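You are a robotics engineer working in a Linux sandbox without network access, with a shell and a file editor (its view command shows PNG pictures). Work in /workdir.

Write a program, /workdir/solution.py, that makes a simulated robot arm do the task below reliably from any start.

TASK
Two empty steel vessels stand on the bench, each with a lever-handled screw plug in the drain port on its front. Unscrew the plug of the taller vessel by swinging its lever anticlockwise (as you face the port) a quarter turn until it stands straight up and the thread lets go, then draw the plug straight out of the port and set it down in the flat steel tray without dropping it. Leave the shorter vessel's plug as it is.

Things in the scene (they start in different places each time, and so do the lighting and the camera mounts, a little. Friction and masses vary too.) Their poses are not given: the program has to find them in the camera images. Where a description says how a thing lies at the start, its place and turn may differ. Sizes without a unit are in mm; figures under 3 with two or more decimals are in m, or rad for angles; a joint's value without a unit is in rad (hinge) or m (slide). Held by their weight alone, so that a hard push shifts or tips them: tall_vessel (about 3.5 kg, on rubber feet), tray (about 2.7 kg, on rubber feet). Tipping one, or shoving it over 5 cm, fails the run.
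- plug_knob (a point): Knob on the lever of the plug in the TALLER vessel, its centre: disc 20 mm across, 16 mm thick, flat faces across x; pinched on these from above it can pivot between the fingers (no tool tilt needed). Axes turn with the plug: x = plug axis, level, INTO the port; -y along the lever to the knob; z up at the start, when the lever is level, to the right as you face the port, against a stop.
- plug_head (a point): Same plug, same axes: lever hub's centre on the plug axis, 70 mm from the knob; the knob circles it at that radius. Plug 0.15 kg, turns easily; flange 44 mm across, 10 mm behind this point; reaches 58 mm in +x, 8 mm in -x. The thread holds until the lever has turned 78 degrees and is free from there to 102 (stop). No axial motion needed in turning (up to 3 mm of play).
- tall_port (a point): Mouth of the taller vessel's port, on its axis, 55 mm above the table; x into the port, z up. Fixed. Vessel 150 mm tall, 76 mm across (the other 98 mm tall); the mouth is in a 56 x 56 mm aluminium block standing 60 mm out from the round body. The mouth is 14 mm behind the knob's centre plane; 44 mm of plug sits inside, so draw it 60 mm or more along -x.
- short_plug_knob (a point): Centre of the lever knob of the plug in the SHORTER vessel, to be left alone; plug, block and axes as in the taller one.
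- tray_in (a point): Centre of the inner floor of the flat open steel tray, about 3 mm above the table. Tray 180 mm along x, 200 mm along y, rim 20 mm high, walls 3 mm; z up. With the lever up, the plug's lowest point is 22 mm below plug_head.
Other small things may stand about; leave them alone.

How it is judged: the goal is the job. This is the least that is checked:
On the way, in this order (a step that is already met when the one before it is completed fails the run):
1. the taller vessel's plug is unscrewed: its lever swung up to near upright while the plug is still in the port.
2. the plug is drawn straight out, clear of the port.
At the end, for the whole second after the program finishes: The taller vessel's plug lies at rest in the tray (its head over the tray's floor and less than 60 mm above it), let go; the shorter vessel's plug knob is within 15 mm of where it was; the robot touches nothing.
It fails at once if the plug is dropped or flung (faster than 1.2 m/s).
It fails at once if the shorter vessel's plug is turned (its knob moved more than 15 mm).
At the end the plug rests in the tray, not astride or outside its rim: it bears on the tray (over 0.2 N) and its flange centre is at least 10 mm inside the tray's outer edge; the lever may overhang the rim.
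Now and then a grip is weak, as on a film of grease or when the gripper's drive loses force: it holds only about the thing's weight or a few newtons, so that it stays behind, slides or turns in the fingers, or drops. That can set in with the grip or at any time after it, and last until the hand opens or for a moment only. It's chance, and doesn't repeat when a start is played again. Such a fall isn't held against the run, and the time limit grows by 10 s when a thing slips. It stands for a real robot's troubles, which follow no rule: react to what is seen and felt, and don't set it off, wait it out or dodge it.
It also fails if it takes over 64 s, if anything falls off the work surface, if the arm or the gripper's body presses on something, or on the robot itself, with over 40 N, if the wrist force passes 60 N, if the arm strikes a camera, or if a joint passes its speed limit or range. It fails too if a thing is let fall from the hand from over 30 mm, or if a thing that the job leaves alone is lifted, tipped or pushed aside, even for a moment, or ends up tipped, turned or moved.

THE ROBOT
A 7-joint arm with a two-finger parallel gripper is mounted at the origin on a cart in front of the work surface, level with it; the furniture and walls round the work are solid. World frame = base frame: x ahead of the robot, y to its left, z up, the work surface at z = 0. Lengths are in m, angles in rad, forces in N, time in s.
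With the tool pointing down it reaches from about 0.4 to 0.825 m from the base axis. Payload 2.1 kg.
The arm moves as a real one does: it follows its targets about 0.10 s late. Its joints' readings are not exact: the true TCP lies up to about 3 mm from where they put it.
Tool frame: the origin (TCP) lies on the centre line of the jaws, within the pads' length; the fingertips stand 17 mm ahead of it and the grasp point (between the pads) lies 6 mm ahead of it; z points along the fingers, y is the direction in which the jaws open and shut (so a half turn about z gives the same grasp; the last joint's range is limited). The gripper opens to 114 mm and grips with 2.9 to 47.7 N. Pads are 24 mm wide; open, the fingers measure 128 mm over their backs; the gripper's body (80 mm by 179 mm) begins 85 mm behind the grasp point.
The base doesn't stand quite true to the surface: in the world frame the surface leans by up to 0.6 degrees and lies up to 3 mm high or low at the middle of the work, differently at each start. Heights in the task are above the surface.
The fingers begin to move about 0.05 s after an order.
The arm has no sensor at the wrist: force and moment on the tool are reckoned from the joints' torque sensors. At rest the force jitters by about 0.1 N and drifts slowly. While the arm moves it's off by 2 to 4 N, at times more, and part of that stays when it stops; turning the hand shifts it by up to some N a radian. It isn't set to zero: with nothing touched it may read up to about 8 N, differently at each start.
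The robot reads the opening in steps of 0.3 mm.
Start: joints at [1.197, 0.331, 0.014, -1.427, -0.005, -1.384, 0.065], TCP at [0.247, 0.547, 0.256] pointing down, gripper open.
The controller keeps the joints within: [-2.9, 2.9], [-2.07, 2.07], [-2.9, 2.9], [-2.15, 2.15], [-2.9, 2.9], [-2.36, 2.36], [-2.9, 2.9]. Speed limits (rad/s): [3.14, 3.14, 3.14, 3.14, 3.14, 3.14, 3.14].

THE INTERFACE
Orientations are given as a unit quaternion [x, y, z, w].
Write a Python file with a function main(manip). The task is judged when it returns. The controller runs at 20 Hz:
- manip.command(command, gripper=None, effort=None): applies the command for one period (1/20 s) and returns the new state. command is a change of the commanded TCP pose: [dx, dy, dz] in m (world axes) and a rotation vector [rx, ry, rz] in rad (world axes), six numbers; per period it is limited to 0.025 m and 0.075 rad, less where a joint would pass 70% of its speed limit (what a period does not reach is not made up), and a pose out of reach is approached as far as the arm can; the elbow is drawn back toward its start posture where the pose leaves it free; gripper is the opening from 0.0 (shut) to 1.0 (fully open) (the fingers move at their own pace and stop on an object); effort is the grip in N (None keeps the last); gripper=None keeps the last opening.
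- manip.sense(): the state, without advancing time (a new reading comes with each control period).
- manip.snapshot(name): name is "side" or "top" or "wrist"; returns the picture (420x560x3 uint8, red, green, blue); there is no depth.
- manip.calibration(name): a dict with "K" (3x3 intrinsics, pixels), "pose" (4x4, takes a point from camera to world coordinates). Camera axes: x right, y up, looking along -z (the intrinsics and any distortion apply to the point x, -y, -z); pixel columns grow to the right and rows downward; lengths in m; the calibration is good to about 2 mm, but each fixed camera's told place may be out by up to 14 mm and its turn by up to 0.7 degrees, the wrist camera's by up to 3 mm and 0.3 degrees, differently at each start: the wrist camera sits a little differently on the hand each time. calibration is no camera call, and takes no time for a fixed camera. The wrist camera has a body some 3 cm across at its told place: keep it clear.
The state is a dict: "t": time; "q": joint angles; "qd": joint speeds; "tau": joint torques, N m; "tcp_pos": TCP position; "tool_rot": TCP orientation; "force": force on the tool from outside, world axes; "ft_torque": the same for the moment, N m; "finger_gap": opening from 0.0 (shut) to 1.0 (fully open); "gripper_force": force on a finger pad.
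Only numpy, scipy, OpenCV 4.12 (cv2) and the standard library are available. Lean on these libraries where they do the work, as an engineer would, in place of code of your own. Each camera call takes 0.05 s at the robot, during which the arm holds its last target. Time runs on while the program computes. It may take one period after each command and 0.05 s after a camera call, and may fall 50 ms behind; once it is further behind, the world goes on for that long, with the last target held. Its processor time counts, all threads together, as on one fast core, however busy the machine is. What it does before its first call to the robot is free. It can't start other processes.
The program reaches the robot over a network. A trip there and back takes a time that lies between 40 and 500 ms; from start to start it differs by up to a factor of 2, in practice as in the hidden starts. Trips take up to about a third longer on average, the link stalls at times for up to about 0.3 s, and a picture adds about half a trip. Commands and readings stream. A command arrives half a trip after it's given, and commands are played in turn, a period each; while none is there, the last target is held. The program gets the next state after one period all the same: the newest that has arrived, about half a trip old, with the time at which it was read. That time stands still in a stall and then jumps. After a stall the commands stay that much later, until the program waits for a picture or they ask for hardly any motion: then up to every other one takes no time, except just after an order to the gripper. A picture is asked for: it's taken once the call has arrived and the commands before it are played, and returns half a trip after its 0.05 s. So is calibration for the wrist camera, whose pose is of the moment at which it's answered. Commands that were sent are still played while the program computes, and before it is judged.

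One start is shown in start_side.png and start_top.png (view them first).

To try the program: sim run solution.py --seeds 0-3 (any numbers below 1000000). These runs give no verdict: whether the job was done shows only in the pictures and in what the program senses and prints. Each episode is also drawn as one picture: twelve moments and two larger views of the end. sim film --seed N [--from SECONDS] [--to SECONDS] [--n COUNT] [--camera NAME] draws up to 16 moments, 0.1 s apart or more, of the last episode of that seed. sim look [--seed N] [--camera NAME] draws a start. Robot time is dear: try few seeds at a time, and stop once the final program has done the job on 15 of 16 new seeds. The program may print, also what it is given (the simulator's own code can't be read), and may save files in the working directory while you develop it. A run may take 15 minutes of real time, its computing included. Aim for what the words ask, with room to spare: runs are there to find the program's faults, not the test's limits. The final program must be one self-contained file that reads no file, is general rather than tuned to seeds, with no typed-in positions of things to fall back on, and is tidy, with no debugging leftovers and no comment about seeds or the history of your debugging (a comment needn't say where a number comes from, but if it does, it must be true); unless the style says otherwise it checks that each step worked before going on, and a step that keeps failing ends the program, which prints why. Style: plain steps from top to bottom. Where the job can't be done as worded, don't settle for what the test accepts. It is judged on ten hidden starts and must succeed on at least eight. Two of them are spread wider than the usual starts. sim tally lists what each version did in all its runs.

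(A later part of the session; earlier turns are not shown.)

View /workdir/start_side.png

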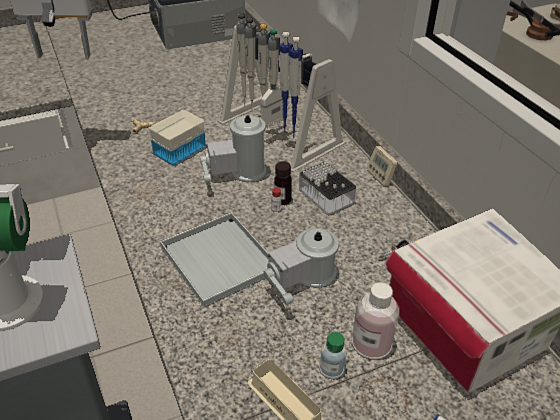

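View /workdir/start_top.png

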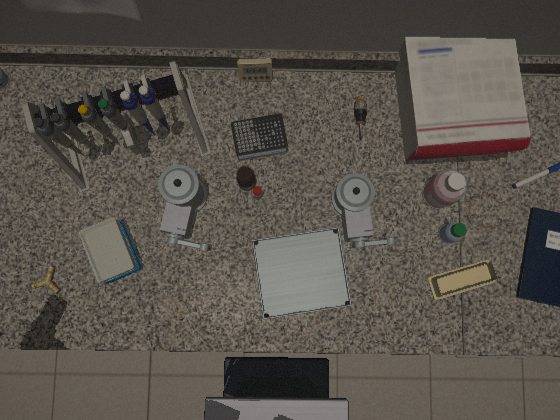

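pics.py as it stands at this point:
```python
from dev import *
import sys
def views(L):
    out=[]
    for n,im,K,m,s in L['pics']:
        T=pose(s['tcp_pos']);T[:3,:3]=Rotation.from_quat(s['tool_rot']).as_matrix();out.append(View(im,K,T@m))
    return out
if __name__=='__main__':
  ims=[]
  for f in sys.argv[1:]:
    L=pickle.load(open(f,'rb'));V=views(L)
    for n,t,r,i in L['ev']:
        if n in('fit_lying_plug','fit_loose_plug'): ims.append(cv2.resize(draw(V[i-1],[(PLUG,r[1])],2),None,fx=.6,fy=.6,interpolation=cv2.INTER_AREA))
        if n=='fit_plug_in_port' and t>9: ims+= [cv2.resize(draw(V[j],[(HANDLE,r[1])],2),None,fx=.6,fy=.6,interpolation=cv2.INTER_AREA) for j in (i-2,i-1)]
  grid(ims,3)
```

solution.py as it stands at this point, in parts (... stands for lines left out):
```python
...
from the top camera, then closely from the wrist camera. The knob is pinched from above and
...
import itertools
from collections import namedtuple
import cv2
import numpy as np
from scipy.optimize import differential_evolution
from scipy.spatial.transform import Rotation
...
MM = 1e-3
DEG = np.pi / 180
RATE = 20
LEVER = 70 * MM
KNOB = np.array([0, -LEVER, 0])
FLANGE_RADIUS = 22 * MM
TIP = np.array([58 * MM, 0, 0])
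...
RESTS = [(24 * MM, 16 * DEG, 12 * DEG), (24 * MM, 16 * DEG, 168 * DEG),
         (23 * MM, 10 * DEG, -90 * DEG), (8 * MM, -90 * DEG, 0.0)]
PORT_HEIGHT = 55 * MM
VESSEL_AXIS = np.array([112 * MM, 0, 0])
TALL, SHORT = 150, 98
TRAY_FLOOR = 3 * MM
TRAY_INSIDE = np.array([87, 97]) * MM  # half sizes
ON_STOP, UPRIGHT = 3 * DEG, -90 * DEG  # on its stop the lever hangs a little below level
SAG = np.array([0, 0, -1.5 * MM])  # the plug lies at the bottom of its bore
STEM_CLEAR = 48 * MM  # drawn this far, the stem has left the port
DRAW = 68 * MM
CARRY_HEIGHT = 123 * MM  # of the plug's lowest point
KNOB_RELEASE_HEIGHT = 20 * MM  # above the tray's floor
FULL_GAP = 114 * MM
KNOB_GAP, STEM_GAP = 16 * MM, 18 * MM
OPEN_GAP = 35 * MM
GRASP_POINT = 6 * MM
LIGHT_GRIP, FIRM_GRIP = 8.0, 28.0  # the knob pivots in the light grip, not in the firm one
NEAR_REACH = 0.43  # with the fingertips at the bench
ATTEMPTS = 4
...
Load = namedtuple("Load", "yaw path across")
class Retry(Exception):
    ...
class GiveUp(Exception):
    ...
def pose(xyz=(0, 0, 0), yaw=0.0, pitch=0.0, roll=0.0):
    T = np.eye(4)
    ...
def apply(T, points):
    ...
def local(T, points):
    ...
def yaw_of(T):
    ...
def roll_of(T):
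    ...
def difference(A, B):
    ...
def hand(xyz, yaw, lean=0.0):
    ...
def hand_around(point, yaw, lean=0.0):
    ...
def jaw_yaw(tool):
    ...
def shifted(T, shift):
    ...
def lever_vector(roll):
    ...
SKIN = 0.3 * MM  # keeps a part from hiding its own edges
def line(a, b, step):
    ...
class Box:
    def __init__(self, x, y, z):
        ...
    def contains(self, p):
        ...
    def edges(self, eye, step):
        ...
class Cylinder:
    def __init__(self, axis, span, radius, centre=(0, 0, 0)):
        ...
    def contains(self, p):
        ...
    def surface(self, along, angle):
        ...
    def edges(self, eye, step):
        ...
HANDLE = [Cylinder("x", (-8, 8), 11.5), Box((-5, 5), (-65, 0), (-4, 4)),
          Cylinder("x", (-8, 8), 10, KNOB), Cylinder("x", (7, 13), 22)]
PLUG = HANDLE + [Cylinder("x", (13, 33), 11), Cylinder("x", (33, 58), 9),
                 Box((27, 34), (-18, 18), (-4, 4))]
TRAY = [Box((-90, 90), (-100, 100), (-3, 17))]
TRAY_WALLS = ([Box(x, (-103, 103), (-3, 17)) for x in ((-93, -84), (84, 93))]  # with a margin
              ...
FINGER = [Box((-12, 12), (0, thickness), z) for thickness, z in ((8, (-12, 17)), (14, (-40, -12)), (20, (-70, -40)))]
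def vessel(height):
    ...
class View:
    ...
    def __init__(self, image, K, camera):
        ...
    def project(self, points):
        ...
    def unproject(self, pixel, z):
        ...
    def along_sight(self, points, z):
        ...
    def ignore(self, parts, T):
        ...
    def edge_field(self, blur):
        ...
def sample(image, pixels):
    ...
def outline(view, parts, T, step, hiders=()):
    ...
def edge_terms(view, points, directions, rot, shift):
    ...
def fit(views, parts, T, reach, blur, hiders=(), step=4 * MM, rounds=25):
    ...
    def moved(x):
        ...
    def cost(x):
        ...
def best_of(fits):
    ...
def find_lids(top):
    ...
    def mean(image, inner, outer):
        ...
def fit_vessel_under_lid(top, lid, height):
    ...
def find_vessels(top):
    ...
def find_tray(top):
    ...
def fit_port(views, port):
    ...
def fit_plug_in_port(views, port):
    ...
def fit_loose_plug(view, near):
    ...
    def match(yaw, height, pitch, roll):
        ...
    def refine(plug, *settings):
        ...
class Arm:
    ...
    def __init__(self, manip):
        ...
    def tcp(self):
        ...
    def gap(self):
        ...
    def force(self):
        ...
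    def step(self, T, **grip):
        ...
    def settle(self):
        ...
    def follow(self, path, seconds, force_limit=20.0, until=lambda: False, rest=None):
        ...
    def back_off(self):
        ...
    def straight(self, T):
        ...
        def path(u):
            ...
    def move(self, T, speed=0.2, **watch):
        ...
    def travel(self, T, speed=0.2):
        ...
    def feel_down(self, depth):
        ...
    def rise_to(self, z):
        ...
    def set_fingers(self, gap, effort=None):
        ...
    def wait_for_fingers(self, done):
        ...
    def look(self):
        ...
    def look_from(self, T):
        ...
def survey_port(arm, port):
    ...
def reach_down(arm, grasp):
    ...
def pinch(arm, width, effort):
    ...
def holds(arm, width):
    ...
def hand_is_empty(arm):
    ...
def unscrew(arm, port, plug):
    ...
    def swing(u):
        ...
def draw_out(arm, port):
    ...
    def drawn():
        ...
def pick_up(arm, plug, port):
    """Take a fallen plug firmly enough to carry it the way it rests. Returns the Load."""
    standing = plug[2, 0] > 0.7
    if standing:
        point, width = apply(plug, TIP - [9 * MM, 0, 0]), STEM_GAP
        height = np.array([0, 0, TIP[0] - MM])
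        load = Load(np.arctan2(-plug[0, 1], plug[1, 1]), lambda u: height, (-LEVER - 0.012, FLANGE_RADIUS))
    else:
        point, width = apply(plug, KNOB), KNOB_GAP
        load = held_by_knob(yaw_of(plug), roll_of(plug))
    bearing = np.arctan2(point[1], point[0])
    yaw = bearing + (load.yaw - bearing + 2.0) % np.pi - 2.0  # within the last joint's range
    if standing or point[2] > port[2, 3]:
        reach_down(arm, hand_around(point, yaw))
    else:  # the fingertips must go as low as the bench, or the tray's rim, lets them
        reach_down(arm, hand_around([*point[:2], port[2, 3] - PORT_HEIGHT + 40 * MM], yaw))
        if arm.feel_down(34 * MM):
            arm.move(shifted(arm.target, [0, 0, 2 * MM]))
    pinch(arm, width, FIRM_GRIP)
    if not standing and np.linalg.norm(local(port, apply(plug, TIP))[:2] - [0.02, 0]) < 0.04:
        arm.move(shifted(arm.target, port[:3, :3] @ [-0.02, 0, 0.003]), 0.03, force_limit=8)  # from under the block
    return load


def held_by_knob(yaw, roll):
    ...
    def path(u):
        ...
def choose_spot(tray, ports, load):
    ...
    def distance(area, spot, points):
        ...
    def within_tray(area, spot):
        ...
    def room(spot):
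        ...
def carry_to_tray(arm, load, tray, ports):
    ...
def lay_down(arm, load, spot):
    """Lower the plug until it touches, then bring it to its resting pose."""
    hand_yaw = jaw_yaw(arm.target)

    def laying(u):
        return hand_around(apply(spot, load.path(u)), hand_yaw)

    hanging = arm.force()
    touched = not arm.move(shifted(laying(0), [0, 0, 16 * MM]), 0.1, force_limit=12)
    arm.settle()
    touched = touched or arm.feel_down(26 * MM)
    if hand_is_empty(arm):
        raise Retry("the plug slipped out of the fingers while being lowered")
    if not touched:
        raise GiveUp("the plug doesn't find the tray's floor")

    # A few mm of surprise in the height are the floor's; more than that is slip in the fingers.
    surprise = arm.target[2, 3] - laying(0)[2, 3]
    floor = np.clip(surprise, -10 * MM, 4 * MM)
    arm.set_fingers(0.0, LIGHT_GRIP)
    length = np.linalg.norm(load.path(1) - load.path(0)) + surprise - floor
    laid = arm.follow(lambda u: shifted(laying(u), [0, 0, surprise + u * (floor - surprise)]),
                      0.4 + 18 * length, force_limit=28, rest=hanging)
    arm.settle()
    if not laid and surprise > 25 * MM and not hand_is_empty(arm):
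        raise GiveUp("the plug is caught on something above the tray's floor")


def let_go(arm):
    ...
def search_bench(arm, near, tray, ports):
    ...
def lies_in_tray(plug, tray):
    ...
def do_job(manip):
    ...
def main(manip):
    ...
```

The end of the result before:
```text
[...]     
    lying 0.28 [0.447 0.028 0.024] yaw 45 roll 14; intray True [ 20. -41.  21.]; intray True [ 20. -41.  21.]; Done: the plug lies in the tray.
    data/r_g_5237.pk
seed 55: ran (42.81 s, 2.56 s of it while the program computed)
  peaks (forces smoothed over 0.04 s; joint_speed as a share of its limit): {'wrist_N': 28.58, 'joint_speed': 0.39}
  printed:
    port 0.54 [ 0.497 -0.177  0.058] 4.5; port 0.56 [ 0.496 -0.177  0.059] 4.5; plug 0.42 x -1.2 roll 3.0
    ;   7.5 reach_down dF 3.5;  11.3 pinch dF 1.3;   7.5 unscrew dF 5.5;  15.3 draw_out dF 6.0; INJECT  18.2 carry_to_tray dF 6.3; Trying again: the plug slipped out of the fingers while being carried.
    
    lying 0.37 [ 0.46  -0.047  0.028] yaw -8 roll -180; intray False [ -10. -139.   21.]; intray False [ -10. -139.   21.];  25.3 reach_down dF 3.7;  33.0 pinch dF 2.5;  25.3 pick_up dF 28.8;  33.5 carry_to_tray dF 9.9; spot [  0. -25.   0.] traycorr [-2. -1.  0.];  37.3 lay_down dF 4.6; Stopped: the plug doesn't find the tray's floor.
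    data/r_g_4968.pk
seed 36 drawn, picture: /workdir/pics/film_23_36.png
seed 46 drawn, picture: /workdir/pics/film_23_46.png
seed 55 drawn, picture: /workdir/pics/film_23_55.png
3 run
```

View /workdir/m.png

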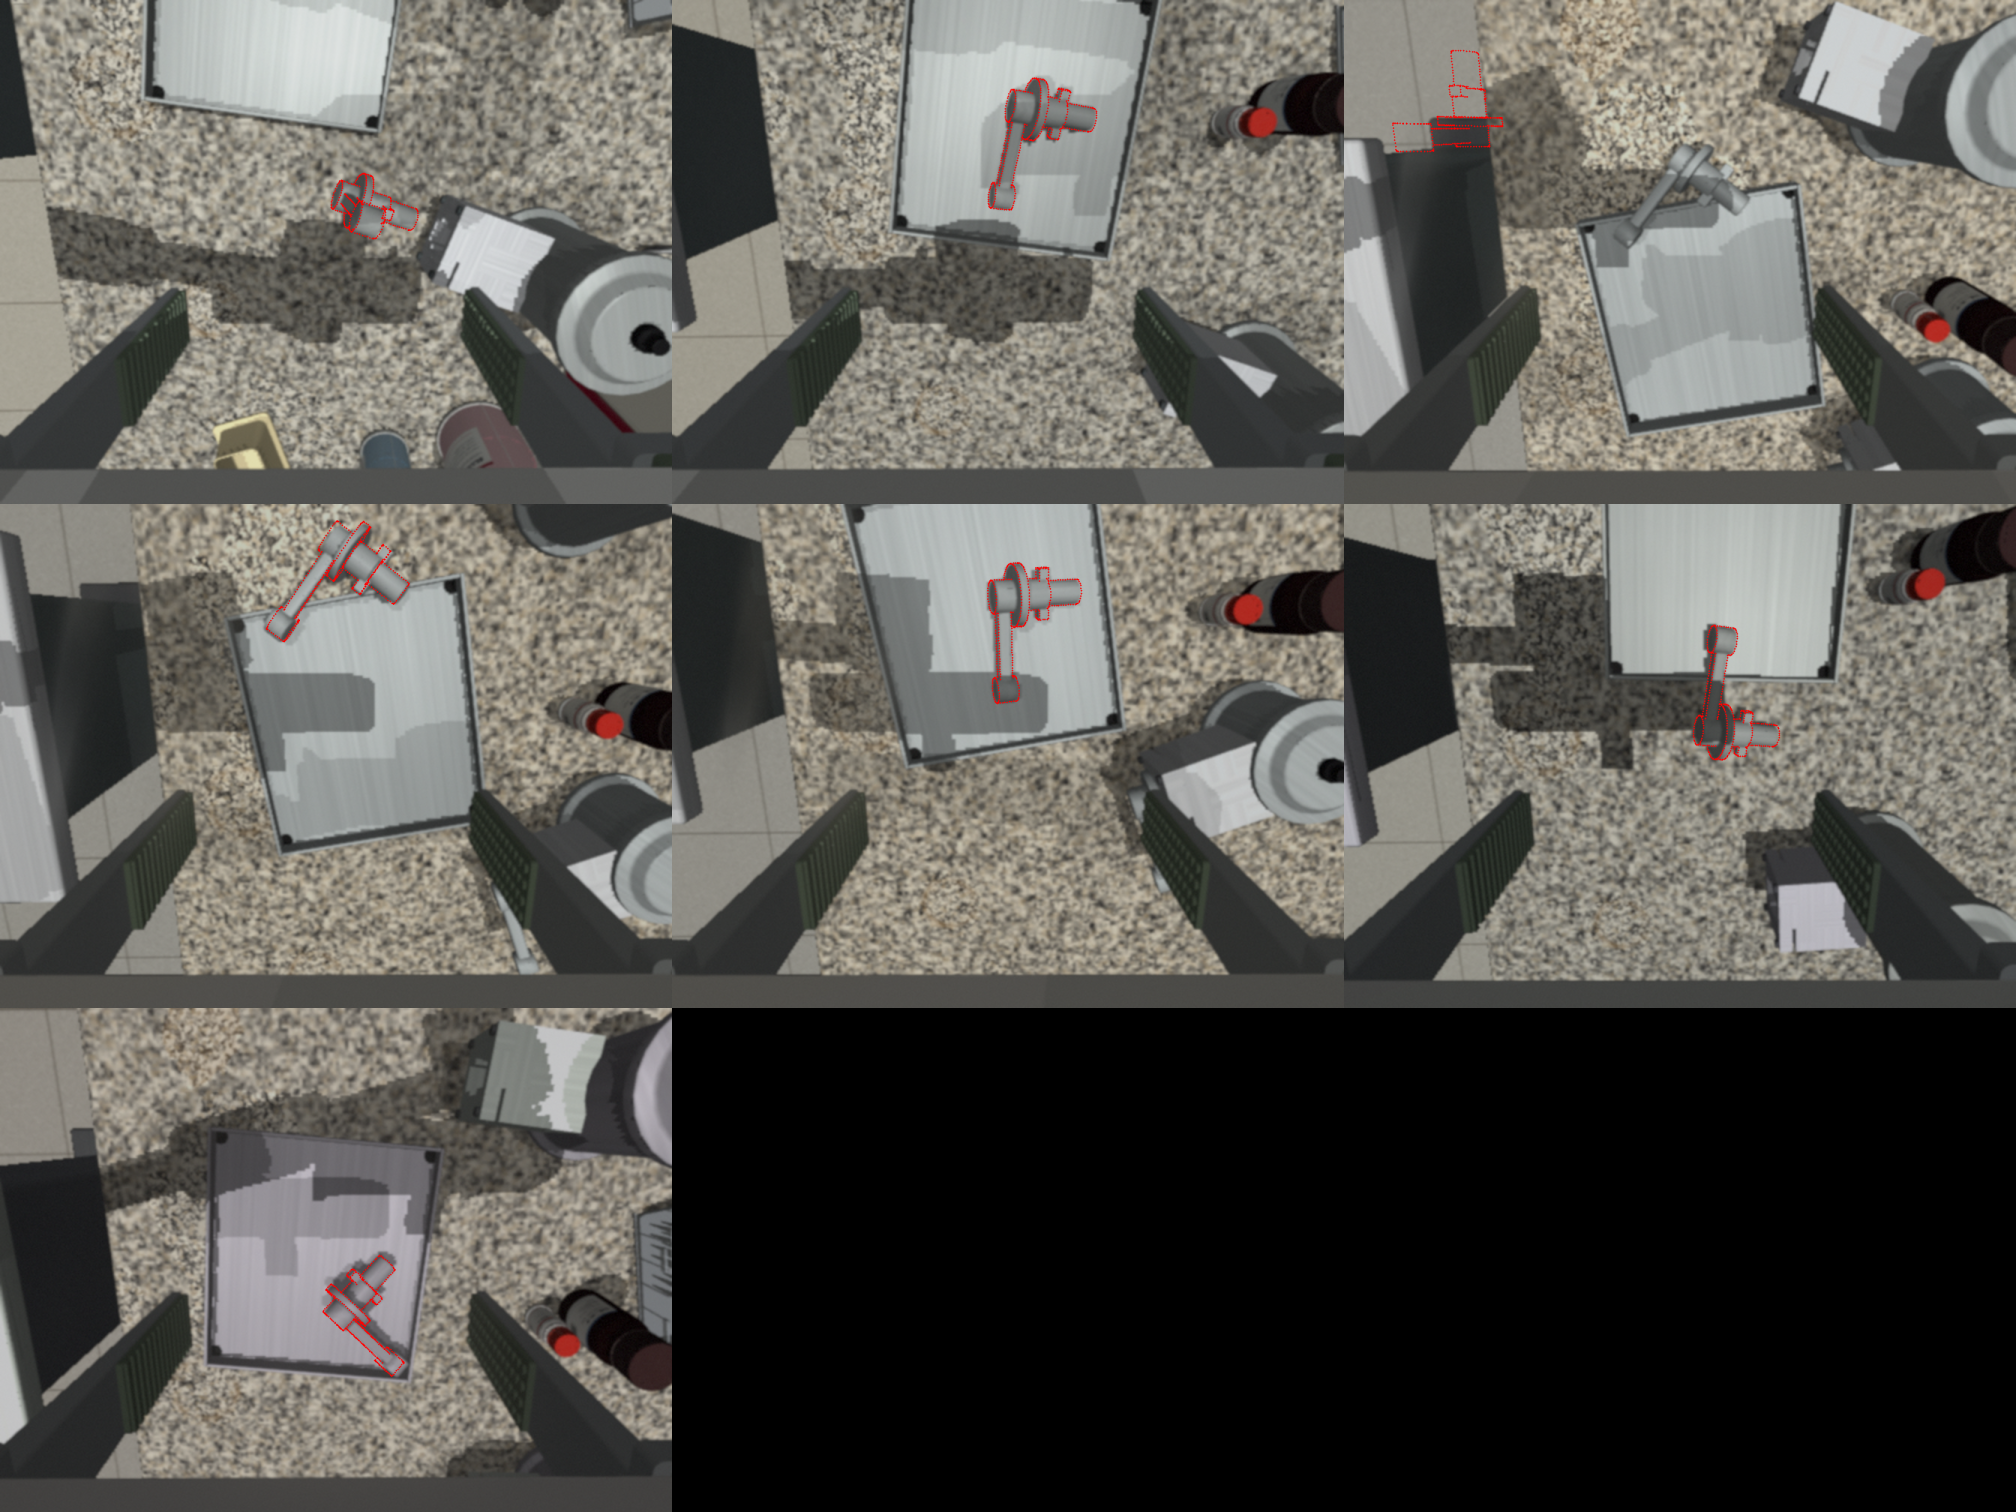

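```bash
cd /workdir; python3 - <<'E'
s=open('solution.py').read()
def rep(a,b):
    global s
    assert s.count(a)==1,a
    s=s.replace(a,b)
rep('arm.feel_down(26 * MM)','arm.feel_down(34 * MM)')
rep('floor = np.clip(surprise, -10 * MM, 4 * MM)','floor = min(surprise, 4 * MM)')
rep('''        reach_down(arm, hand_around([*point[:2], port[2, 3] - PORT_HEIGHT + 40 * MM], yaw))
        if arm.feel_down(34 * MM):
''','''        above_rim = port[2, 3] - PORT_HEIGHT + 40 * MM
        reach_down(arm, hand_around([*point[:2], above_rim], yaw))
        if arm.feel_down(above_rim - point[2] + 3 * MM):
''')
open('solution.py','w').write(s)
E
cat solution.py; awk 'length>115' solution.py; python3 -m pyflakes solution.py
```

```text
"""Unscrew the drain plug of the taller vessel and lay it in the tray.

Things are located by fitting box-and-cylinder models to the edges in the pictures: roughly
from the top camera, then closely from the wrist camera. The knob is pinched from above and
pivots between the pads while the lever is swung up and, later, laid down again.

Poses are 4x4 matrices. A "port" is the pose of a plug screwed home with its lever level.
A plug's roll about its own x axis is 0 with the lever to the right and -90 degrees with it up.
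"""
import itertools
from collections import namedtuple

import cv2
import numpy as np
from scipy.optimize import differential_evolution
from scipy.spatial.transform import Rotation

cv2.setNumThreads(1)

MM = 1e-3
DEG = np.pi / 180
RATE = 20

LEVER = 70 * MM
KNOB = np.array([0, -LEVER, 0])
FLANGE_RADIUS = 22 * MM
TIP = np.array([58 * MM, 0, 0])
# How a loose plug comes to rest, as (head height, pitch, roll): on either side, lever up, on its hub.
RESTS = [(24 * MM, 16 * DEG, 12 * DEG), (24 * MM, 16 * DEG, 168 * DEG),
         (23 * MM, 10 * DEG, -90 * DEG), (8 * MM, -90 * DEG, 0.0)]
PORT_HEIGHT = 55 * MM
VESSEL_AXIS = np.array([112 * MM, 0, 0])
TALL, SHORT = 150, 98
TRAY_FLOOR = 3 * MM
TRAY_INSIDE = np.array([87, 97]) * MM  # half sizes
ON_STOP, UPRIGHT = 3 * DEG, -90 * DEG  # on its stop the lever hangs a little below level
SAG = np.array([0, 0, -1.5 * MM])  # the plug lies at the bottom of its bore
STEM_CLEAR = 48 * MM  # drawn this far, the stem has left the port
DRAW = 68 * MM
CARRY_HEIGHT = 123 * MM  # of the plug's lowest point
KNOB_RELEASE_HEIGHT = 20 * MM  # above the tray's floor

FULL_GAP = 114 * MM
KNOB_GAP, STEM_GAP = 16 * MM, 18 * MM
OPEN_GAP = 35 * MM
GRASP_POINT = 6 * MM
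LIGHT_GRIP, FIRM_GRIP = 8.0, 28.0  # the knob pivots in the light grip, not in the firm one
NEAR_REACH = 0.43  # with the fingertips at the bench
ATTEMPTS = 4

# The plug in the hand, in a level frame turned by `yaw` with its origin where the plug will touch down:
# path(0..1) is the grasp point's way from there until release, and `across` the y range swept meanwhile.
Load = namedtuple("Load", "yaw path across")


class Retry(Exception):
    """A step went wrong with the plug supported or lost: let go, look again and start over."""


class GiveUp(Exception):
    """The job can't safely go on."""


# ---------------------------------------------------------------- geometry

def pose(xyz=(0, 0, 0), yaw=0.0, pitch=0.0, roll=0.0):
    T = np.eye(4)
    T[:3, :3] = Rotation.from_euler("ZYX", [yaw, pitch, roll]).as_matrix()
    T[:3, 3] = xyz
    return T


def apply(T, points):
    return np.asarray(points) @ T[:3, :3].T + T[:3, 3]


def local(T, points):
    return (np.asarray(points) - T[:3, 3]) @ T[:3, :3]


def yaw_of(T):
    return np.arctan2(T[1, 0], T[0, 0])


def roll_of(T):
    """Roll in -270..90 degrees, so that it is continuous while the lever passes over the top."""
    return UPRIGHT + np.arctan2(T[2, 2], -T[2, 1])


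def difference(A, B):
    """Shift and rotation vector, in world axes, that take pose B to pose A."""
    return np.r_[A[:3, 3] - B[:3, 3], Rotation.from_matrix(A[:3, :3] @ B[:3, :3].T).as_rotvec()]


def hand(xyz, yaw, lean=0.0):
    """Tool pointing down, jaws shutting along the yaw direction, leaning right about that line."""
    down = np.array([[0, 1, 0, 0], [1, 0, 0, 0], [0, 0, -1, 0], [0, 0, 0, 1]])
    return pose(xyz, yaw, roll=lean) @ down


def hand_around(point, yaw, lean=0.0):
    """The same, with the point between the pads."""
    return hand(point, yaw, lean) @ pose([0, 0, -GRASP_POINT])


def jaw_yaw(tool):
    return np.arctan2(tool[1, 1], tool[0, 1])


def shifted(T, shift):
    return pose(shift) @ T


def lever_vector(roll):
    """From the plug's head to its knob, in the level frame of the plug's axis."""
    return -LEVER * np.array([0, np.cos(roll), np.sin(roll)])


# ---------------------------------------------------------------- models (sizes in mm)

SKIN = 0.3 * MM  # keeps a part from hiding its own edges


def line(a, b, step):
    return np.linspace(a, b, int(np.linalg.norm(b - a) / step) + 2)


class Box:
    def __init__(self, x, y, z):
        self.bounds = np.array([x, y, z]).T * MM

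    def contains(self, p):
        return ((p > self.bounds[0] + SKIN) & (p < self.bounds[1] - SKIN)).all(-1)

    def edges(self, eye, step):
        for axis, i, j in itertools.product(range(3), (0, 1), (0, 1)):
            yield line(*[self.bounds[np.roll([end, i, j], axis), [0, 1, 2]] for end in (0, 1)], step)


class Cylinder:
    def __init__(self, axis, span, radius, centre=(0, 0, 0)):
        self.axes = np.roll(np.eye(3), -"xyz".index(axis), 0)
        self.span, self.radius, self.centre = np.array(span) * MM, radius * MM, np.array(centre)

    def contains(self, p):
        along, u, v = np.moveaxis((p - self.centre) @ self.axes.T, -1, 0)
        return ((along > self.span[0] + SKIN) & (along < self.span[1] - SKIN)
                & (u * u + v * v < (self.radius - SKIN) ** 2))

    def surface(self, along, angle):
        p = np.broadcast_arrays(along, self.radius * np.cos(angle), self.radius * np.sin(angle))
        return self.centre + np.stack(p, -1) @ self.axes

    def edges(self, eye, step):
        for along in self.span:
            yield self.surface(along, line(0, 2 * np.pi, step / self.radius))
        _, u, v = self.axes @ (eye - self.centre)
        half = np.arccos(min(1.0, self.radius / np.hypot(u, v)))
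        for angle in np.arctan2(v, u) + np.array([-half, half]):
            yield self.surface(line(*self.span, step), angle)


HANDLE = [Cylinder("x", (-8, 8), 11.5), Box((-5, 5), (-65, 0), (-4, 4)),
          Cylinder("x", (-8, 8), 10, KNOB), Cylinder("x", (7, 13), 22)]
PLUG = HANDLE + [Cylinder("x", (13, 33), 11), Cylinder("x", (33, 58), 9),
                 Box((27, 34), (-18, 18), (-4, 4))]
TRAY = [Box((-90, 90), (-100, 100), (-3, 17))]
TRAY_WALLS = ([Box(x, (-103, 103), (-3, 17)) for x in ((-93, -84), (84, 93))]  # with a margin
              + [Box((-93, 93), y, (-3, 17)) for y in ((-103, -94), (94, 103))])
FINGER = [Box((-12, 12), (0, thickness), z) for thickness, z in ((8, (-12, 17)), (14, (-40, -12)), (20, (-70, -40)))]


def vessel(height):
    lid = height - PORT_HEIGHT / MM - 9.5  # top of the lid's flange
    return [Box((14, 90), (-28, 28), (-28, 28)),
            Cylinder("z", (-52, lid - 2), 38, VESSEL_AXIS),
            Cylinder("z", (lid - 4, lid), 42.4, VESSEL_AXIS),
            Cylinder("z", (-53, -47), 45, VESSEL_AXIS)]


# ---------------------------------------------------------------- vision

class View:
    """A picture and its camera. Steel is bluer than the speckled bench, in light and in shadow."""

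    def __init__(self, image, K, camera):
        self.image, self.K, self.camera = image, K, camera
        log = np.log(image.astype(np.float32) + 4)
        self.light = log.mean(2)
        blue = log[..., 2] - log[..., 0]
        self.blue = blue - np.percentile(cv2.GaussianBlur(blue, (0, 0), 1), 20)
        self.steel = np.clip(cv2.GaussianBlur(self.blue, (0, 0), 1) / 0.04 - 0.8, 0, 1)
        self.near_steel = cv2.dilate(self.steel, np.ones((5, 5)))
        self.seen = np.ones(image.shape[:2], np.float32)
        self.fields = {}

    def project(self, points):
        p = local(self.camera, points)
        return p[..., :2] / -p[..., 2:] * [self.K[0, 0], -self.K[1, 1]] + self.K[:2, 2]

    def unproject(self, pixel, z):
        return self.along_sight(apply(self.camera, np.linalg.solve(self.K, [*pixel, 1.0]) * [1, -1, -1]), z)

    def along_sight(self, points, z):
        """Where the lines of sight through the points reach the height z."""
        eye = self.camera[:3, 3]
        return eye + (points - eye) * (z - eye[2]) / (points[..., 2:] - eye[2])

    def ignore(self, parts, T):
        """Leave out the edges where parts at pose T cover the picture."""
        for part in parts:
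            points = np.vstack(list(part.edges(local(T, self.camera[:3, 3]), 10 * MM)))
            hull = cv2.convexHull(np.round(self.project(apply(T, points))).astype(np.int32))
            cv2.fillConvexPoly(self.seen, hull, 0)
            cv2.polylines(self.seen, [hull], True, 0, 7)
        self.fields.clear()

    def edge_field(self, blur):
        """Edge strength times (cos, sin) of twice the edge normal's angle, blurred."""
        if not self.fields:
            field, energy = 0, 1e-9
            for channel, weight in ((np.clip(self.blue, 0, 0.2), 7 * self.near_steel),
                                    (self.light, 4 * self.steel)):
                smooth = cv2.GaussianBlur(channel, (0, 0), 0.7)
                gx, gy = (cv2.Sobel(smooth, -1, d, 1 - d, scale=0.25) * weight for d in (1, 0))
                field = field + np.dstack([gx * gx - gy * gy, 2 * gx * gy])
                energy = energy + gx * gx + gy * gy
            self.fields[0] = field * (self.seen / (energy + 0.35 * np.sqrt(energy)))[..., None]
        if blur not in self.fields:
            self.fields[blur] = cv2.GaussianBlur(self.fields[0], (0, 0), blur)
        return self.fields[blur]


def sample(image, pixels):
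    return cv2.remap(image, pixels.astype(np.float32), None, cv2.INTER_LINEAR)


def outline(view, parts, T, step, hiders=()):
    """Midpoints and directions of the visible edge pieces of parts at pose T, in their own frame.

    hiders lists other (parts, pose) that may stand in the line of sight.
    """
    eye = local(T, view.camera[:3, 3])
    edges = [edge for part in parts for edge in part.edges(eye, step)]
    points = np.vstack([(edge[1:] + edge[:-1]) / 2 for edge in edges])
    directions = np.vstack([np.diff(edge, axis=0) for edge in edges])
    to_eye = (eye - points) / np.linalg.norm(eye - points, axis=1, keepdims=True)
    sight = apply(T, points[:, None] + to_eye[:, None] * np.geomspace(0.001, 0.16, 24)[:, None])
    visible = np.ones(len(points), bool)
    for solids, frame in [(parts, T), *hiders]:
        probes = local(frame, sight)
        visible &= ~np.any([solid.contains(probes) for solid in solids], axis=(0, 2))
    return points[visible], directions[visible]


def edge_terms(view, points, directions, rot, shift):
    """Pixels of the edge pieces under a batch of poses, their ideal edge field, and their lengths."""
    pixels = view.project(points @ rot.mT + shift[:, None])
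    dx, dy = np.moveaxis(view.project((points + directions) @ rot.mT + shift[:, None]) - pixels, -1, 0)
    length = np.hypot(dx, dy) + 1e-9
    return pixels, np.stack([dy * dy - dx * dx, -2 * dx * dy], -1) / length[..., None], length


def fit(views, parts, T, reach, blur, hiders=(), step=4 * MM, rounds=25):
    """Best (score, pose) within reach (x, y, z in mm; roll, pitch, yaw in degrees) of pose T."""
    reach = np.array(reach) * np.repeat([MM, DEG], 3)
    free = np.flatnonzero(reach)
    outlines = [(view, *outline(view, parts, T, step, hiders)) for view in views]

    def moved(x):
        change = np.zeros((x.shape[1], 6))
        change[:, free] = x.T
        return T[:3, :3] @ Rotation.from_rotvec(change[:, 3:]).as_matrix(), apply(T, change[:, :3])

    def cost(x):
        match = total = 0
        rot, shift = moved(x)
        for view, points, directions in outlines:
            pixels, ideal, length = edge_terms(view, points, directions, rot, shift)
            match = match + (sample(view.edge_field(blur), pixels) * ideal).sum((1, 2))
            total = total + length.sum(1)
        return -match / total

    best = differential_evolution(cost, np.c_[-reach[free], reach[free]], x0=np.zeros(len(free)),
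                                  maxiter=rounds, popsize=12, tol=1e-3, polish=False, rng=0,
                                  vectorized=True, updating="deferred")
    fitted = np.eye(4)
    fitted[:3, :3], fitted[:3, 3] = (a[0] for a in moved(best.x[:, None]))
    return -best.fun, fitted


def best_of(fits):
    return max(fits, key=lambda entry: entry[0])


def find_lids(top):
    """Pixels of the two lid knobs: dark spots in the middle of an even steel disc."""
    radius = np.hypot(*np.mgrid[-20:21, -20:21])

    def mean(image, inner, outer):
        ring = (radius >= inner) & (radius < outer)
        return cv2.filter2D(image, -1, ring / ring.sum())

    light = cv2.GaussianBlur(top.light, (0, 0), 0.7)
    disc = mean(light, 6.5, 11)
    unevenness = np.sqrt(np.maximum(mean(light ** 2, 6.5, 11) - disc ** 2, 0))
    score = disc - mean(light, 0, 2.6) - 3 * unevenness + 2 * mean(top.steel, 6, 17) - 1
    lids = []
    for _ in range(2):
        _, strength, _, pixel = cv2.minMaxLoc(score)
        if strength < 1.2:
            raise GiveUp("the top camera doesn't show two vessels")
        lids.append(pixel)
        cv2.circle(score, pixel, 30, -9, -1)
    return lids


def fit_vessel_under_lid(top, lid, height):
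    axis = [*top.unproject(lid, (height + 10) * MM)[:2], PORT_HEIGHT]
    parts = HANDLE + vessel(height)
    _, port = best_of(fit([top], parts, pose(axis, yaw * DEG) @ pose(-VESSEL_AXIS),
                          (3, 25, 0, 0, 0, 12), 1.5, step=6 * MM, rounds=12)
                      for yaw in range(-55, 56, 22))
    return fit([top], parts, port, (4, 4, 0, 0, 0, 4), 0.6)


def find_vessels(top):
    """Rough ports of the taller and the shorter vessel: the assignment that fits best."""
    fits = [[fit_vessel_under_lid(top, lid, height) for height in (TALL, SHORT)] for lid in find_lids(top)]
    _, tall, short = best_of((a[0][0] + b[1][0], a[0][1], b[1][1]) for a, b in (fits, fits[::-1]))
    return tall, short


def find_tray(top):
    """Rough pose of the tray: a smooth steel rectangle with bench around it."""
    cell = 4 * MM
    xs, ys = np.arange(0.25, 0.9, cell), np.arange(-0.45, 0.45, cell)
    bench = np.dstack(np.broadcast_arrays(*np.meshgrid(xs, ys), 0.01))
    grain = cv2.GaussianBlur(np.abs(top.light - cv2.medianBlur(top.light, 5)), (0, 0), 1.5)
    likeness = sample(top.steel + np.clip(1.5 - 2 * grain / np.median(grain), 0, 1), top.project(bench))
    patch = np.dstack(np.broadcast_arrays(*np.meshgrid(*[np.arange(-40, 41) * cell] * 2), 0))
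    found = []
    for yaw in np.arange(-85, 91, 5) * DEG:
        beyond = (np.abs(local(pose(yaw=yaw), patch)) - TRAY[0].bounds[1])[..., :2].max(-1)
        inside, around = beyond < 0, (beyond > 0) & (beyond < 0.02)
        response = cv2.filter2D(likeness, -1, inside / inside.sum() - around / around.sum())
        _, score, _, (i, j) = cv2.minMaxLoc(response)
        found.append((score, pose([xs[i], ys[j], TRAY_FLOOR], yaw)))
    score, tray = fit([top], TRAY, best_of(found)[1], (10, 10, 0, 0, 0, 5), 1.0)
    if score < 0.2:
        raise GiveUp("the top camera doesn't show the tray")
    return tray


def fit_port(views, port):
    """Close fit of the taller vessel, whatever state its plug is in."""
    _, port = fit(views, vessel(TALL), port, (40, 40, 0, 0, 0, 5), 5.0, step=6 * MM)
    _, port = fit(views, vessel(TALL), port, (6, 6, 10, 0, 0, 3), 1.5)
    return fit(views, vessel(TALL), port, (2, 2, 3, 0, 0, 1), 0.7)
< truncated lines 360-462 >
...or u in (1 / 3, 2 / 3, 1):
            self.step(path(u))
        self.settle()

    def straight(self, T):
        start, change = self.target, difference(T, self.target)

        def path(u):
            P = pose(start[:3, 3] + u * change[:3])
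            P[:3, :3] = Rotation.from_rotvec(u * change[3:]).as_matrix() @ start[:3, :3]
            return P
        return path

    def move(self, T, speed=0.2, **watch):
        change = difference(T, self.target)
        seconds = max(0.4, np.linalg.norm(change[:3]) / speed, np.linalg.norm(change[3:]) / 0.7)
        return self.follow(self.straight(T), seconds, **watch)

    def travel(self, T, speed=0.2):
        """Move through what should be free space."""
        if not self.move(T, speed):
            raise GiveUp("the hand ran into something")

    def feel_down(self, depth):
        """Sink slowly until something bears the hand up, and stay there. False if nothing does."""
        rest, sink = self.force()[2], 0.012 / RATE
        for period in range(int(depth / sink) + RATE // 2):
            self.step(shifted(self.target, [0, 0, -sink * (period * sink < depth)]))
            if self.force()[2] - rest > 4.5:
                self.back_off()
                return True
        return False

    def rise_to(self, z):
        if self.target[2, 3] < z:
            self.travel(shifted(self.target, [0, 0, z - self.target[2, 3]]), 0.14)

    def set_fingers(self, gap, effort=None):
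        self.step(self.target, gripper=gap / FULL_GAP, effort=effort)

    def wait_for_fingers(self, done):
        for _ in range(int(1.5 * RATE)):
            self.step(self.target)
            if done():
                return

    def look(self):
        """Wrist picture with the arm at rest and the hand's own parts left out."""
        self.settle()
        image = self.manip.snapshot("wrist")
        self.state = self.manip.sense()
        view = View(image, self.K, self.tcp() @ self.mount)
        view.seen[-50:] = 0
        for side in (-1, 1):
            view.ignore(FINGER, self.tcp() @ pose(yaw=np.pi * (side < 0)) @ pose([0, self.gap() / 2, 0]))
        return view

    def look_from(self, T):
        """Go to a viewpoint clear of everything, with the fingers opened out of the way."""
        self.rise_to(T[2, 3] - 0.01)
        self.set_fingers(FULL_GAP)
        self.travel(T, 0.25)
        view = self.look()
        self.target = self.tcp()
        return view


# ---------------------------------------------------------------- steps

def survey_port(arm, port):
    """Look at the taller vessel from two sides. Returns its port, and the plug in it or None."""
    views = [arm.look_from(hand(apply(port, [-0.01, 0.0, 0.16]), yaw_of(port)))]
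    _, port = fit_port(views, port)
    views.append(arm.look_from(hand(apply(port, [0.005, -LEVER, 0.135]), yaw_of(port))))
    score, port = fit_port(views, port)
    if score < 0.15:
        raise GiveUp("the wrist camera doesn't confirm the taller vessel")
    score, plug = fit_plug_in_port(views, port)
    return port, plug if score > 0.17 else None


def reach_down(arm, grasp):
    """Come straight down on a grasp with the fingers just wider than the knob."""
    arm.set_fingers(OPEN_GAP)
    arm.travel(shifted(grasp, [0, 0, np.clip(arm.target[2, 3] - grasp[2, 3], 0.04, 0.16)]))
    arm.wait_for_fingers(lambda: arm.gap() < OPEN_GAP + 20 * MM)
    if not (arm.move(shifted(grasp, [0, 0, 0.028]), 0.13, force_limit=12)
            and arm.move(grasp, 0.04, force_limit=10)):
        raise Retry("the fingers met something on their way to the knob")
    arm.settle()


def pinch(arm, width, effort):
    arm.set_fingers(0.0, effort)
    arm.wait_for_fingers(lambda: arm.state["gripper_force"] > 0.8 * effort)
    arm.settle()
    if not holds(arm, width):
        raise Retry("the fingers didn't close on the plug as they should")


def holds(arm, width):
    return abs(arm.gap() - width) < 2.5 * MM


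def hand_is_empty(arm):
    return arm.gap() < 4 * MM


def unscrew(arm, port, plug):
    """Pinch the knob and swing the lever upright."""
    x, roll = local(port, apply(plug, KNOB))[0], roll_of(plug)
    if roll > -6 * DEG:
        roll = ON_STOP

    def swing(u):
        angle = roll + u * (UPRIGHT - roll)
        lean = 6 * DEG * np.cos(angle)  # keeps the gripper's body off the vessel's lid
        return hand_around(apply(port, SAG + [x, 0, 0] + lever_vector(angle)), yaw_of(port), lean)

    reach_down(arm, swing(0))
    pinch(arm, KNOB_GAP, LIGHT_GRIP)
    seconds = 0.4 + 2.2 * abs((UPRIGHT - roll) / UPRIGHT)
    if not arm.follow(swing, seconds, force_limit=14, until=lambda: not holds(arm, KNOB_GAP)):
        raise Retry("the lever didn't follow the swing")
    arm.settle()
    if not holds(arm, KNOB_GAP):
        raise Retry("the knob slipped out of the fingers")


def draw_out(arm, port):
    """Pull the plug along the port's axis until it is clear. Returns the Load."""
    def drawn():
        return -local(port, arm.state["tcp_pos"])[0]

    arm.set_fingers(0.0, FIRM_GRIP)
    start, rest = arm.target, arm.force()
    end = shifted(start, port[:3, 0] * (-DRAW - local(port, start[:3, 3])[0]))
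    for pull in (8, 10, 12):
        free = arm.move(end, 0.026, until=lambda: hand_is_empty(arm) or (arm.force() - rest) @ port[:3, 0] > pull)
        arm.settle()
        if hand_is_empty(arm):
            raise Retry("the plug slipped out of the fingers while being drawn")
        if free:
            break
        if drawn() < 18 * MM:
            arm.move(start, 0.012, force_limit=4)
            arm.settle()
            raise Retry("the thread still holds")
        if drawn() > STEM_CLEAR:  # something stands before the port: give way to the side it pushes to
            side = np.sign(difference(arm.tcp(), end)[:3] @ port[:3, 1])
            end = shifted(end, port[:3, 1] * side * 15 * MM)
    if drawn() < STEM_CLEAR:
        raise GiveUp("the plug is jammed part of the way out")
    return held_by_knob(yaw_of(port), UPRIGHT)


def pick_up(arm, plug, port):
    """Take a fallen plug firmly enough to carry it the way it rests. Returns the Load."""
    standing = plug[2, 0] > 0.7
    if standing:
        point, width = apply(plug, TIP - [9 * MM, 0, 0]), STEM_GAP
        height = np.array([0, 0, TIP[0] - MM])
        load = Load(np.arctan2(-plug[0, 1], plug[1, 1]), lambda u: height, (-LEVER - 0.012, FLANGE_RADIUS))
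    else:
        point, width = apply(plug, KNOB), KNOB_GAP
        load = held_by_knob(yaw_of(plug), roll_of(plug))
    bearing = np.arctan2(point[1], point[0])
    yaw = bearing + (load.yaw - bearing + 2.0) % np.pi - 2.0  # within the last joint's range
    if standing or point[2] > port[2, 3]:
        reach_down(arm, hand_around(point, yaw))
    else:  # the fingertips must go as low as the bench, or the tray's rim, lets them
        above_rim = port[2, 3] - PORT_HEIGHT + 40 * MM
        reach_down(arm, hand_around([*point[:2], above_rim], yaw))
        if arm.feel_down(above_rim - point[2] + 3 * MM):
            arm.move(shifted(arm.target, [0, 0, 2 * MM]))
    pinch(arm, width, FIRM_GRIP)
    if not standing and np.linalg.norm(local(port, apply(plug, TIP))[:2] - [0.02, 0]) < 0.04:
        arm.move(shifted(arm.target, port[:3, :3] @ [-0.02, 0, 0.003]), 0.03, force_limit=8)  # from under the block
    return load


def held_by_knob(yaw, roll):
    """The Load that touches down on its flange and then rolls over until the knob is nearly down."""
    lying = np.arcsin((FLANGE_RADIUS - KNOB_RELEASE_HEIGHT) / LEVER)
    last = max(roll, lying) if roll > UPRIGHT - 20 * DEG else min(roll, -np.pi - lying)

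    def path(u):
        angle = roll + u * (last - roll)
        return lever_vector(angle) + FLANGE_RADIUS * np.array([0, roll - angle, 1])
    return Load(yaw, path, (min(-FLANGE_RADIUS, path(1)[1] - 0.012), max(FLANGE_RADIUS, path(1)[1] + 0.012)))


def choose_spot(tray, ports, load):
    """The point of touch on the tray's floor, as a level pose, that leaves most room all round."""
    release = load.path(1)
    plug_area = np.array([[-0.03, load.across[0], 0], [TIP[0], load.across[1], 0]])
    body_area = release + [[-0.09, -0.04, 0], [0.09, 0.04, 0]]
    axes = np.array([apply(port, VESSEL_AXIS) for port in ports])
    low_parts = np.vstack([apply(port, [[0.015, y, 0], [0.05, y, 0]]) for port in ports for y in (-0.03, 0.03)]
                          + [apply(ports[1], line(np.array([-0.008, 0.022, 0]), KNOB - [0.008, 0.01, 0], 0.01))])

    def distance(area, spot, points):
        p = local(spot, points)[:, :2]
        return np.linalg.norm(p - np.clip(p, *area[:, :2]), axis=1).min()

    def within_tray(area, spot):
        return (TRAY_INSIDE - np.abs(local(tray, apply(spot, area))[:, :2])).min()

    def room(spot):
        return min(within_tray(plug_area, spot), within_tray(body_area, spot) + 0.035,
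                   distance(plug_area, spot, low_parts), distance(body_area, spot, axes) - 0.042,
                   np.linalg.norm(apply(spot, release)[:2]) - NEAR_REACH + 0.02)

    turn = pose(yaw=load.yaw - yaw_of(tray))
    offsets = np.arange(-60, 61, 5) * MM
    return max((shifted(tray @ turn, tray[:3, :3] @ [x, y, 0]) for x in offsets for y in offsets), key=room)


def carry_to_tray(arm, load, tray, ports):
    """Lift the plug over everything near and hold it above the tray. Returns the spot and the tray."""
    hand_yaw = jaw_yaw(arm.target)
    square = (yaw_of(tray) + np.pi / 4) % (np.pi / 2) - np.pi / 4
    spot = choose_spot(tray, ports, load._replace(yaw=load.yaw + square - hand_yaw))
    over = apply(spot, load.path(0)) + [0, 0, CARRY_HEIGHT]
    hover = hand_around(over, square)

    # Sideways first and forward last, so that the stem stays clear of the vessel.
    carried = arm.move(shifted(arm.target, [0, 0, hover[2, 3] - arm.target[2, 3]]), 0.12,
                       until=lambda: hand_is_empty(arm))
    direct, forward = arm.straight(hover), ports[0][:3, 0]
    span = hover[:3, 3] - arm.target[:3, 3]
    lag = forward * max(0.0, span @ forward)
    carried = carried and arm.follow(lambda u: shifted(direct(u), -lag * u * (1 - u)),
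                                     0.5 + np.linalg.norm(span) / 0.2 + abs(square - hand_yaw),
                                     until=lambda: hand_is_empty(arm))
    view = arm.look()
    if hand_is_empty(arm):
        raise Retry("the plug slipped out of the fingers while being carried")
    if not carried:
        raise GiveUp("the plug ran into something on the way to the tray")
    _, seen = fit([view], TRAY, tray, (15, 15, 0, 0, 0, 3), 3.0, step=6 * MM)
    score, seen = fit([view], TRAY, seen, (4, 4, 7, 0, 0, 2), 0.8)
    if score < 0.15:
        raise GiveUp("the wrist camera doesn't confirm the tray")
    seen[2, 3] = tray[2, 3]  # one view tells the height less well than the port did
    return seen @ np.linalg.inv(tray) @ spot, seen


def lay_down(arm, load, spot):
    """Lower the plug until it touches, then bring it to its resting pose."""
    hand_yaw = jaw_yaw(arm.target)

    def laying(u):
        return hand_around(apply(spot, load.path(u)), hand_yaw)

    hanging = arm.force()
    touched = not arm.move(shifted(laying(0), [0, 0, 16 * MM]), 0.1, force_limit=12)
    arm.settle()
    touched = touched or arm.feel_down(34 * MM)
    if hand_is_empty(arm):
        raise Retry("the plug slipped out of the fingers while being lowered")
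    if not touched:
        raise GiveUp("the plug doesn't find the tray's floor")

    # A few mm of surprise in the height are the floor's; more than that is slip in the fingers.
    surprise = arm.target[2, 3] - laying(0)[2, 3]
    floor = min(surprise, 4 * MM)
    arm.set_fingers(0.0, LIGHT_GRIP)
    length = np.linalg.norm(load.path(1) - load.path(0)) + surprise - floor
    laid = arm.follow(lambda u: shifted(laying(u), [0, 0, surprise + u * (floor - surprise)]),
                      0.4 + 18 * length, force_limit=28, rest=hanging)
    arm.settle()
    if not laid and surprise > 25 * MM and not hand_is_empty(arm):
        raise GiveUp("the plug is caught on something above the tray's floor")


def let_go(arm):
    arm.set_fingers(OPEN_GAP)
    arm.wait_for_fingers(lambda: arm.gap() > OPEN_GAP - 3 * MM)


def search_bench(arm, near, tray, ports):
    """Look for the loose plug around a point on the bench. Returns its pose."""
    for offset in (-0.025, -0.11, 0.05):
        view = arm.look_from(hand(near + [0, offset, 0.22], 0.0))
        view.ignore(TRAY_WALLS, tray)
        view.ignore(vessel(TALL), ports[0])
        view.ignore(vessel(SHORT) + [Box((-14, 20), (-86, 28), (-22, 22))], ports[1])
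        score, plug = fit_loose_plug(view, near)
        if score > (0.18 if lies_in_tray(plug, tray) else 0.24):  # only shadows compete in the tray
            return plug
    raise GiveUp("the loose plug is not to be seen")


def lies_in_tray(plug, tray):
    flange = local(tray, apply(plug, [0.01, 0, 0]))
    tip = local(tray, apply(plug, TIP))
    return (np.abs(flange[:2]) < TRAY_INSIDE - 0.012).all() and (np.abs(tip[:2]) < TRAY_INSIDE).all()


def do_job(manip):
    arm = Arm(manip)
    camera = manip.calibration("top")
    top = View(manip.snapshot("top"), camera["K"], camera["pose"])
    port, short_port = find_vessels(top)
    tray = find_tray(top)

    # The wrist camera's fix on the vessel also takes out the top camera's offset.
    rough = port
    port, plug = survey_port(arm, rough)
    if plug is None:
        raise GiveUp("no plug is to be seen in the taller vessel")
    offset = port[:3, 3] - rough[:3, 3]
    tray, short_port = shifted(tray, offset), shifted(short_port, offset)
    bench = port[2, 3] - PORT_HEIGHT

    in_port = True
    for _ in range(ATTEMPTS):
        try:
            if in_port:
                unscrew(arm, port, plug)
                load = draw_out(arm, port)
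            else:
                load = pick_up(arm, plug, port)
            in_port = False
            spot, tray = carry_to_tray(arm, load, tray, (port, short_port))
            lay_down(arm, load, spot)
        except Retry as trouble:
            print(f"Trying again: {trouble}.")
        last_seen = np.array([*arm.tcp()[:2, 3], bench])
        let_go(arm)
        if in_port:
            port, plug = survey_port(arm, port)
            in_port = plug is not None
        if not in_port:
            plug = search_bench(arm, last_seen, tray, (port, short_port))
            if lies_in_tray(plug, tray):
                return
    raise GiveUp(f"the plug isn't in the tray after {ATTEMPTS} attempts")


def main(manip):
    try:
        do_job(manip)
        print("Done: the plug lies in the tray.")
    except GiveUp as reason:
        print(f"Stopped: {reason}.")
FINGER = [Box((-12, 12), (0, thickness), z) for thickness, z in ((8, (-12, 17)), (14, (-40, -12)), (20, (-70, -40)))]
        arm.move(shifted(arm.target, port[:3, :3] @ [-0.02, 0, 0.003]), 0.03, force_limit=8)  # from under the block
```

```bash
cd /workdir; python3 - <<'E'
s=open('solution.py').read()
def rep(a,b):
    global s
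    assert s.count(a)==1,a
    s=s.replace(a,b)
def between(a,b,new):
    global s
    i=s.index(a);j=s.index(b,i);s=s[:i]+new+s[j:]
rep('self.image, self.K, self.camera = image, K, camera','self.K, self.camera = K, camera')
rep('FINGER = [Box((-12, 12), (0, thickness), z) for thickness, z in ((8, (-12, 17)), (14, (-40, -12)), (20, (-70, -40)))]',
'''SEATED_PLUG = [Box((-14, 20), (-86, 28), (-22, 22))]  # with a margin
FINGER = [Box((-12, 12), (0, 8), (-12, 17)), Box((-12, 12), (0, 14), (-40, -12)),
          Box((-12, 12), (0, 20), (-70, -40))]''')
rep('vessel(SHORT) + [Box((-14, 20), (-86, 28), (-22, 22))]','vessel(SHORT) + SEATED_PLUG')
rep('''    if not standing and np.linalg.norm(local(port, apply(plug, TIP))[:2] - [0.02, 0]) < 0.04:
        arm.move(shifted(arm.target, port[:3, :3] @ [-0.02, 0, 0.003]), 0.03, force_limit=8)  # from under the block
''','''    stem_by_block = np.linalg.norm(local(port, apply(plug, TIP))[:2] - [0.02, 0]) < 0.04
    if stem_by_block and not standing:  # it might hook under the block if lifted here
        arm.move(shifted(arm.target, port[:3, :3] @ [-0.02, 0, 0.003]), 0.03, force_limit=8)
''')
rep('''    if score < 0.15:
        raise GiveUp("the wrist camera doesn't confirm the taller''','''    if score < max(0.25, fit(views, vessel(SHORT), port, (4, 4, 4, 0, 0, 2), 0.7)[0]):
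        raise GiveUp("the wrist camera doesn't confirm the taller''')
rep('''        raise Retry("the fingers didn't close on the plug as they should")
''','''        raise Retry("the fingers didn't close on the plug as they should")
    if arm.state["gripper_force"] < 0.5 * effort:
        raise Retry("the pads press much less than they were told to")
''')
between('''    arm.set_fingers(0.0, FIRM_GRIP)
    start''','''        if drawn() > STEM_CLEAR:''','''    def held_back(limit):
        return (arm.force() - rest) @ port[:3, 0] > limit or (drawn() < STEM_CLEAR and not holds(arm, KNOB_GAP))

    pinch(arm, KNOB_GAP, FIRM_GRIP)
    start, rest = arm.target, arm.force()
    end = shifted(start, port[:3, 0] * (-DRAW - local(port, start[:3, 3])[0]))
    for pull in (8, 10, 12):
        free = arm.move(end, 0.026, until=lambda: hand_is_empty(arm) or held_back(pull))
        arm.settle()
        if hand_is_empty(arm):
            raise Retry("the plug slipped out of the fingers while being drawn")
        if free:
            break
        if drawn() < 18 * MM:
            arm.move(start, 0.012, force_limit=4)
            arm.settle()
            raise Retry("the plug stays in the port")
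''')
rep('''    if drawn() < STEM_CLEAR:
        raise GiveUp("the plug is jammed part of the way out")
''','''    if drawn() < STEM_CLEAR:
        arm.move(start, 0.02, force_limit=6)
        arm.settle()
        raise Retry("the plug sticks part of the way out")
''')
rep('''            in_port = False
            spot, tray = carry_to_tray(arm, load, tray, (port, short_port))
''','''            spot, tray = carry_to_tray(arm, load, tray, (port, short_port))
            in_port = False
''')
rep('''        if in_port:
            port, plug = survey_port(arm, port)
''','''
        # See where the plug is now: still in the port, in the tray, or to be picked up.
        in_port = in_port and np.linalg.norm(local(port, last_seen)[:2]) < 0.08
        if in_port:
            port, plug = survey_port(arm, port)
''')
open('solution.py','w').write(s)
E
cat >> dev.py <<'E'
_vi=View.__init__
def _v(s,im,K,c): _vi(s,im,K,c); s.image=im
View.__init__=_v
E
python3 - <<'E'
from pics import *
import glob
for f in sorted(glob.glob('data/r_[bcfg]_*')):
    L=pickle.load(open(f,'rb'));V=views(L)[1:3];P=[e for e in L['ev'] if e[0]=='fit_port'][1][2][1]
    print(round(fit_port(V,P)[0],2),round(fit(V,vessel(SHORT),P,(4,4,4,0,0,2),.7)[0],2),end=' | ')
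E
sim run solution.py --seeds 100-105
```

```text
0.62 0.37 | 0.59 0.33 | 0.58 0.32 | 0.61 0.32 | 0.56 0.31 | 0.64 0.33 | 0.57 0.31 | 0.57 0.31 | seed 100: ran (33.52 s, 2.9 s of it while the program computed)
  peaks (forces smoothed over 0.04 s; joint_speed as a share of its limit): {'wrist_N': 10.77, 'joint_speed': 0.33}
  printed:
    Done: the plug lies in the tray.
seed 101: ran (36.56 s, 2.78 s of it while the program computed)
  peaks (forces smoothed over 0.04 s; joint_speed as a share of its limit): {'wrist_N': 8.9, 'joint_speed': 0.37}
  printed:
    Done: the plug lies in the tray.
seed 102: ran (34.11 s, 2.88 s of it while the program computed)
  peaks (forces smoothed over 0.04 s; joint_speed as a share of its limit): {'wrist_N': 12.02, 'joint_speed': 0.25}
  printed:
    Done: the plug lies in the tray.
seed 103: ran (37.83 s, 2.89 s of it while the program computed)
  peaks (forces smoothed over 0.04 s; joint_speed as a share of its limit): {'wrist_N': 12.25, 'joint_speed': 0.31}
  printed:
    Done: the plug lies in the tray.
seed 104: ran (32.49 s, 2.83 s of it while the program computed)
  peaks (forces smoothed over 0.04 s; joint_speed as a share of its limit): {'wrist_N': 14.41, 'joint_speed': 0.37}
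  printed:
    Done: the plug lies in the tray.
seed 105: ran (35.08 s, 2.58 s of it while the program computed)
  peaks (forces smoothed over 0.04 s; joint_speed as a share of its limit): {'wrist_N': 14.65, 'joint_speed': 0.23}
  printed:
    Done: the plug lies in the tray.
seed 100 drawn, picture: /workdir/pics/film_29_100.png
seed 101 drawn, picture: /workdir/pics/film_29_101.png
seed 102 drawn, picture: /workdir/pics/film_29_102.png
seed 103 drawn, picture: /workdir/pics/film_29_103.png
seed 104 drawn, picture: /workdir/pics/film_29_104.png
seed 105 drawn, picture: /workdir/pics/film_29_105.png
6 run
```

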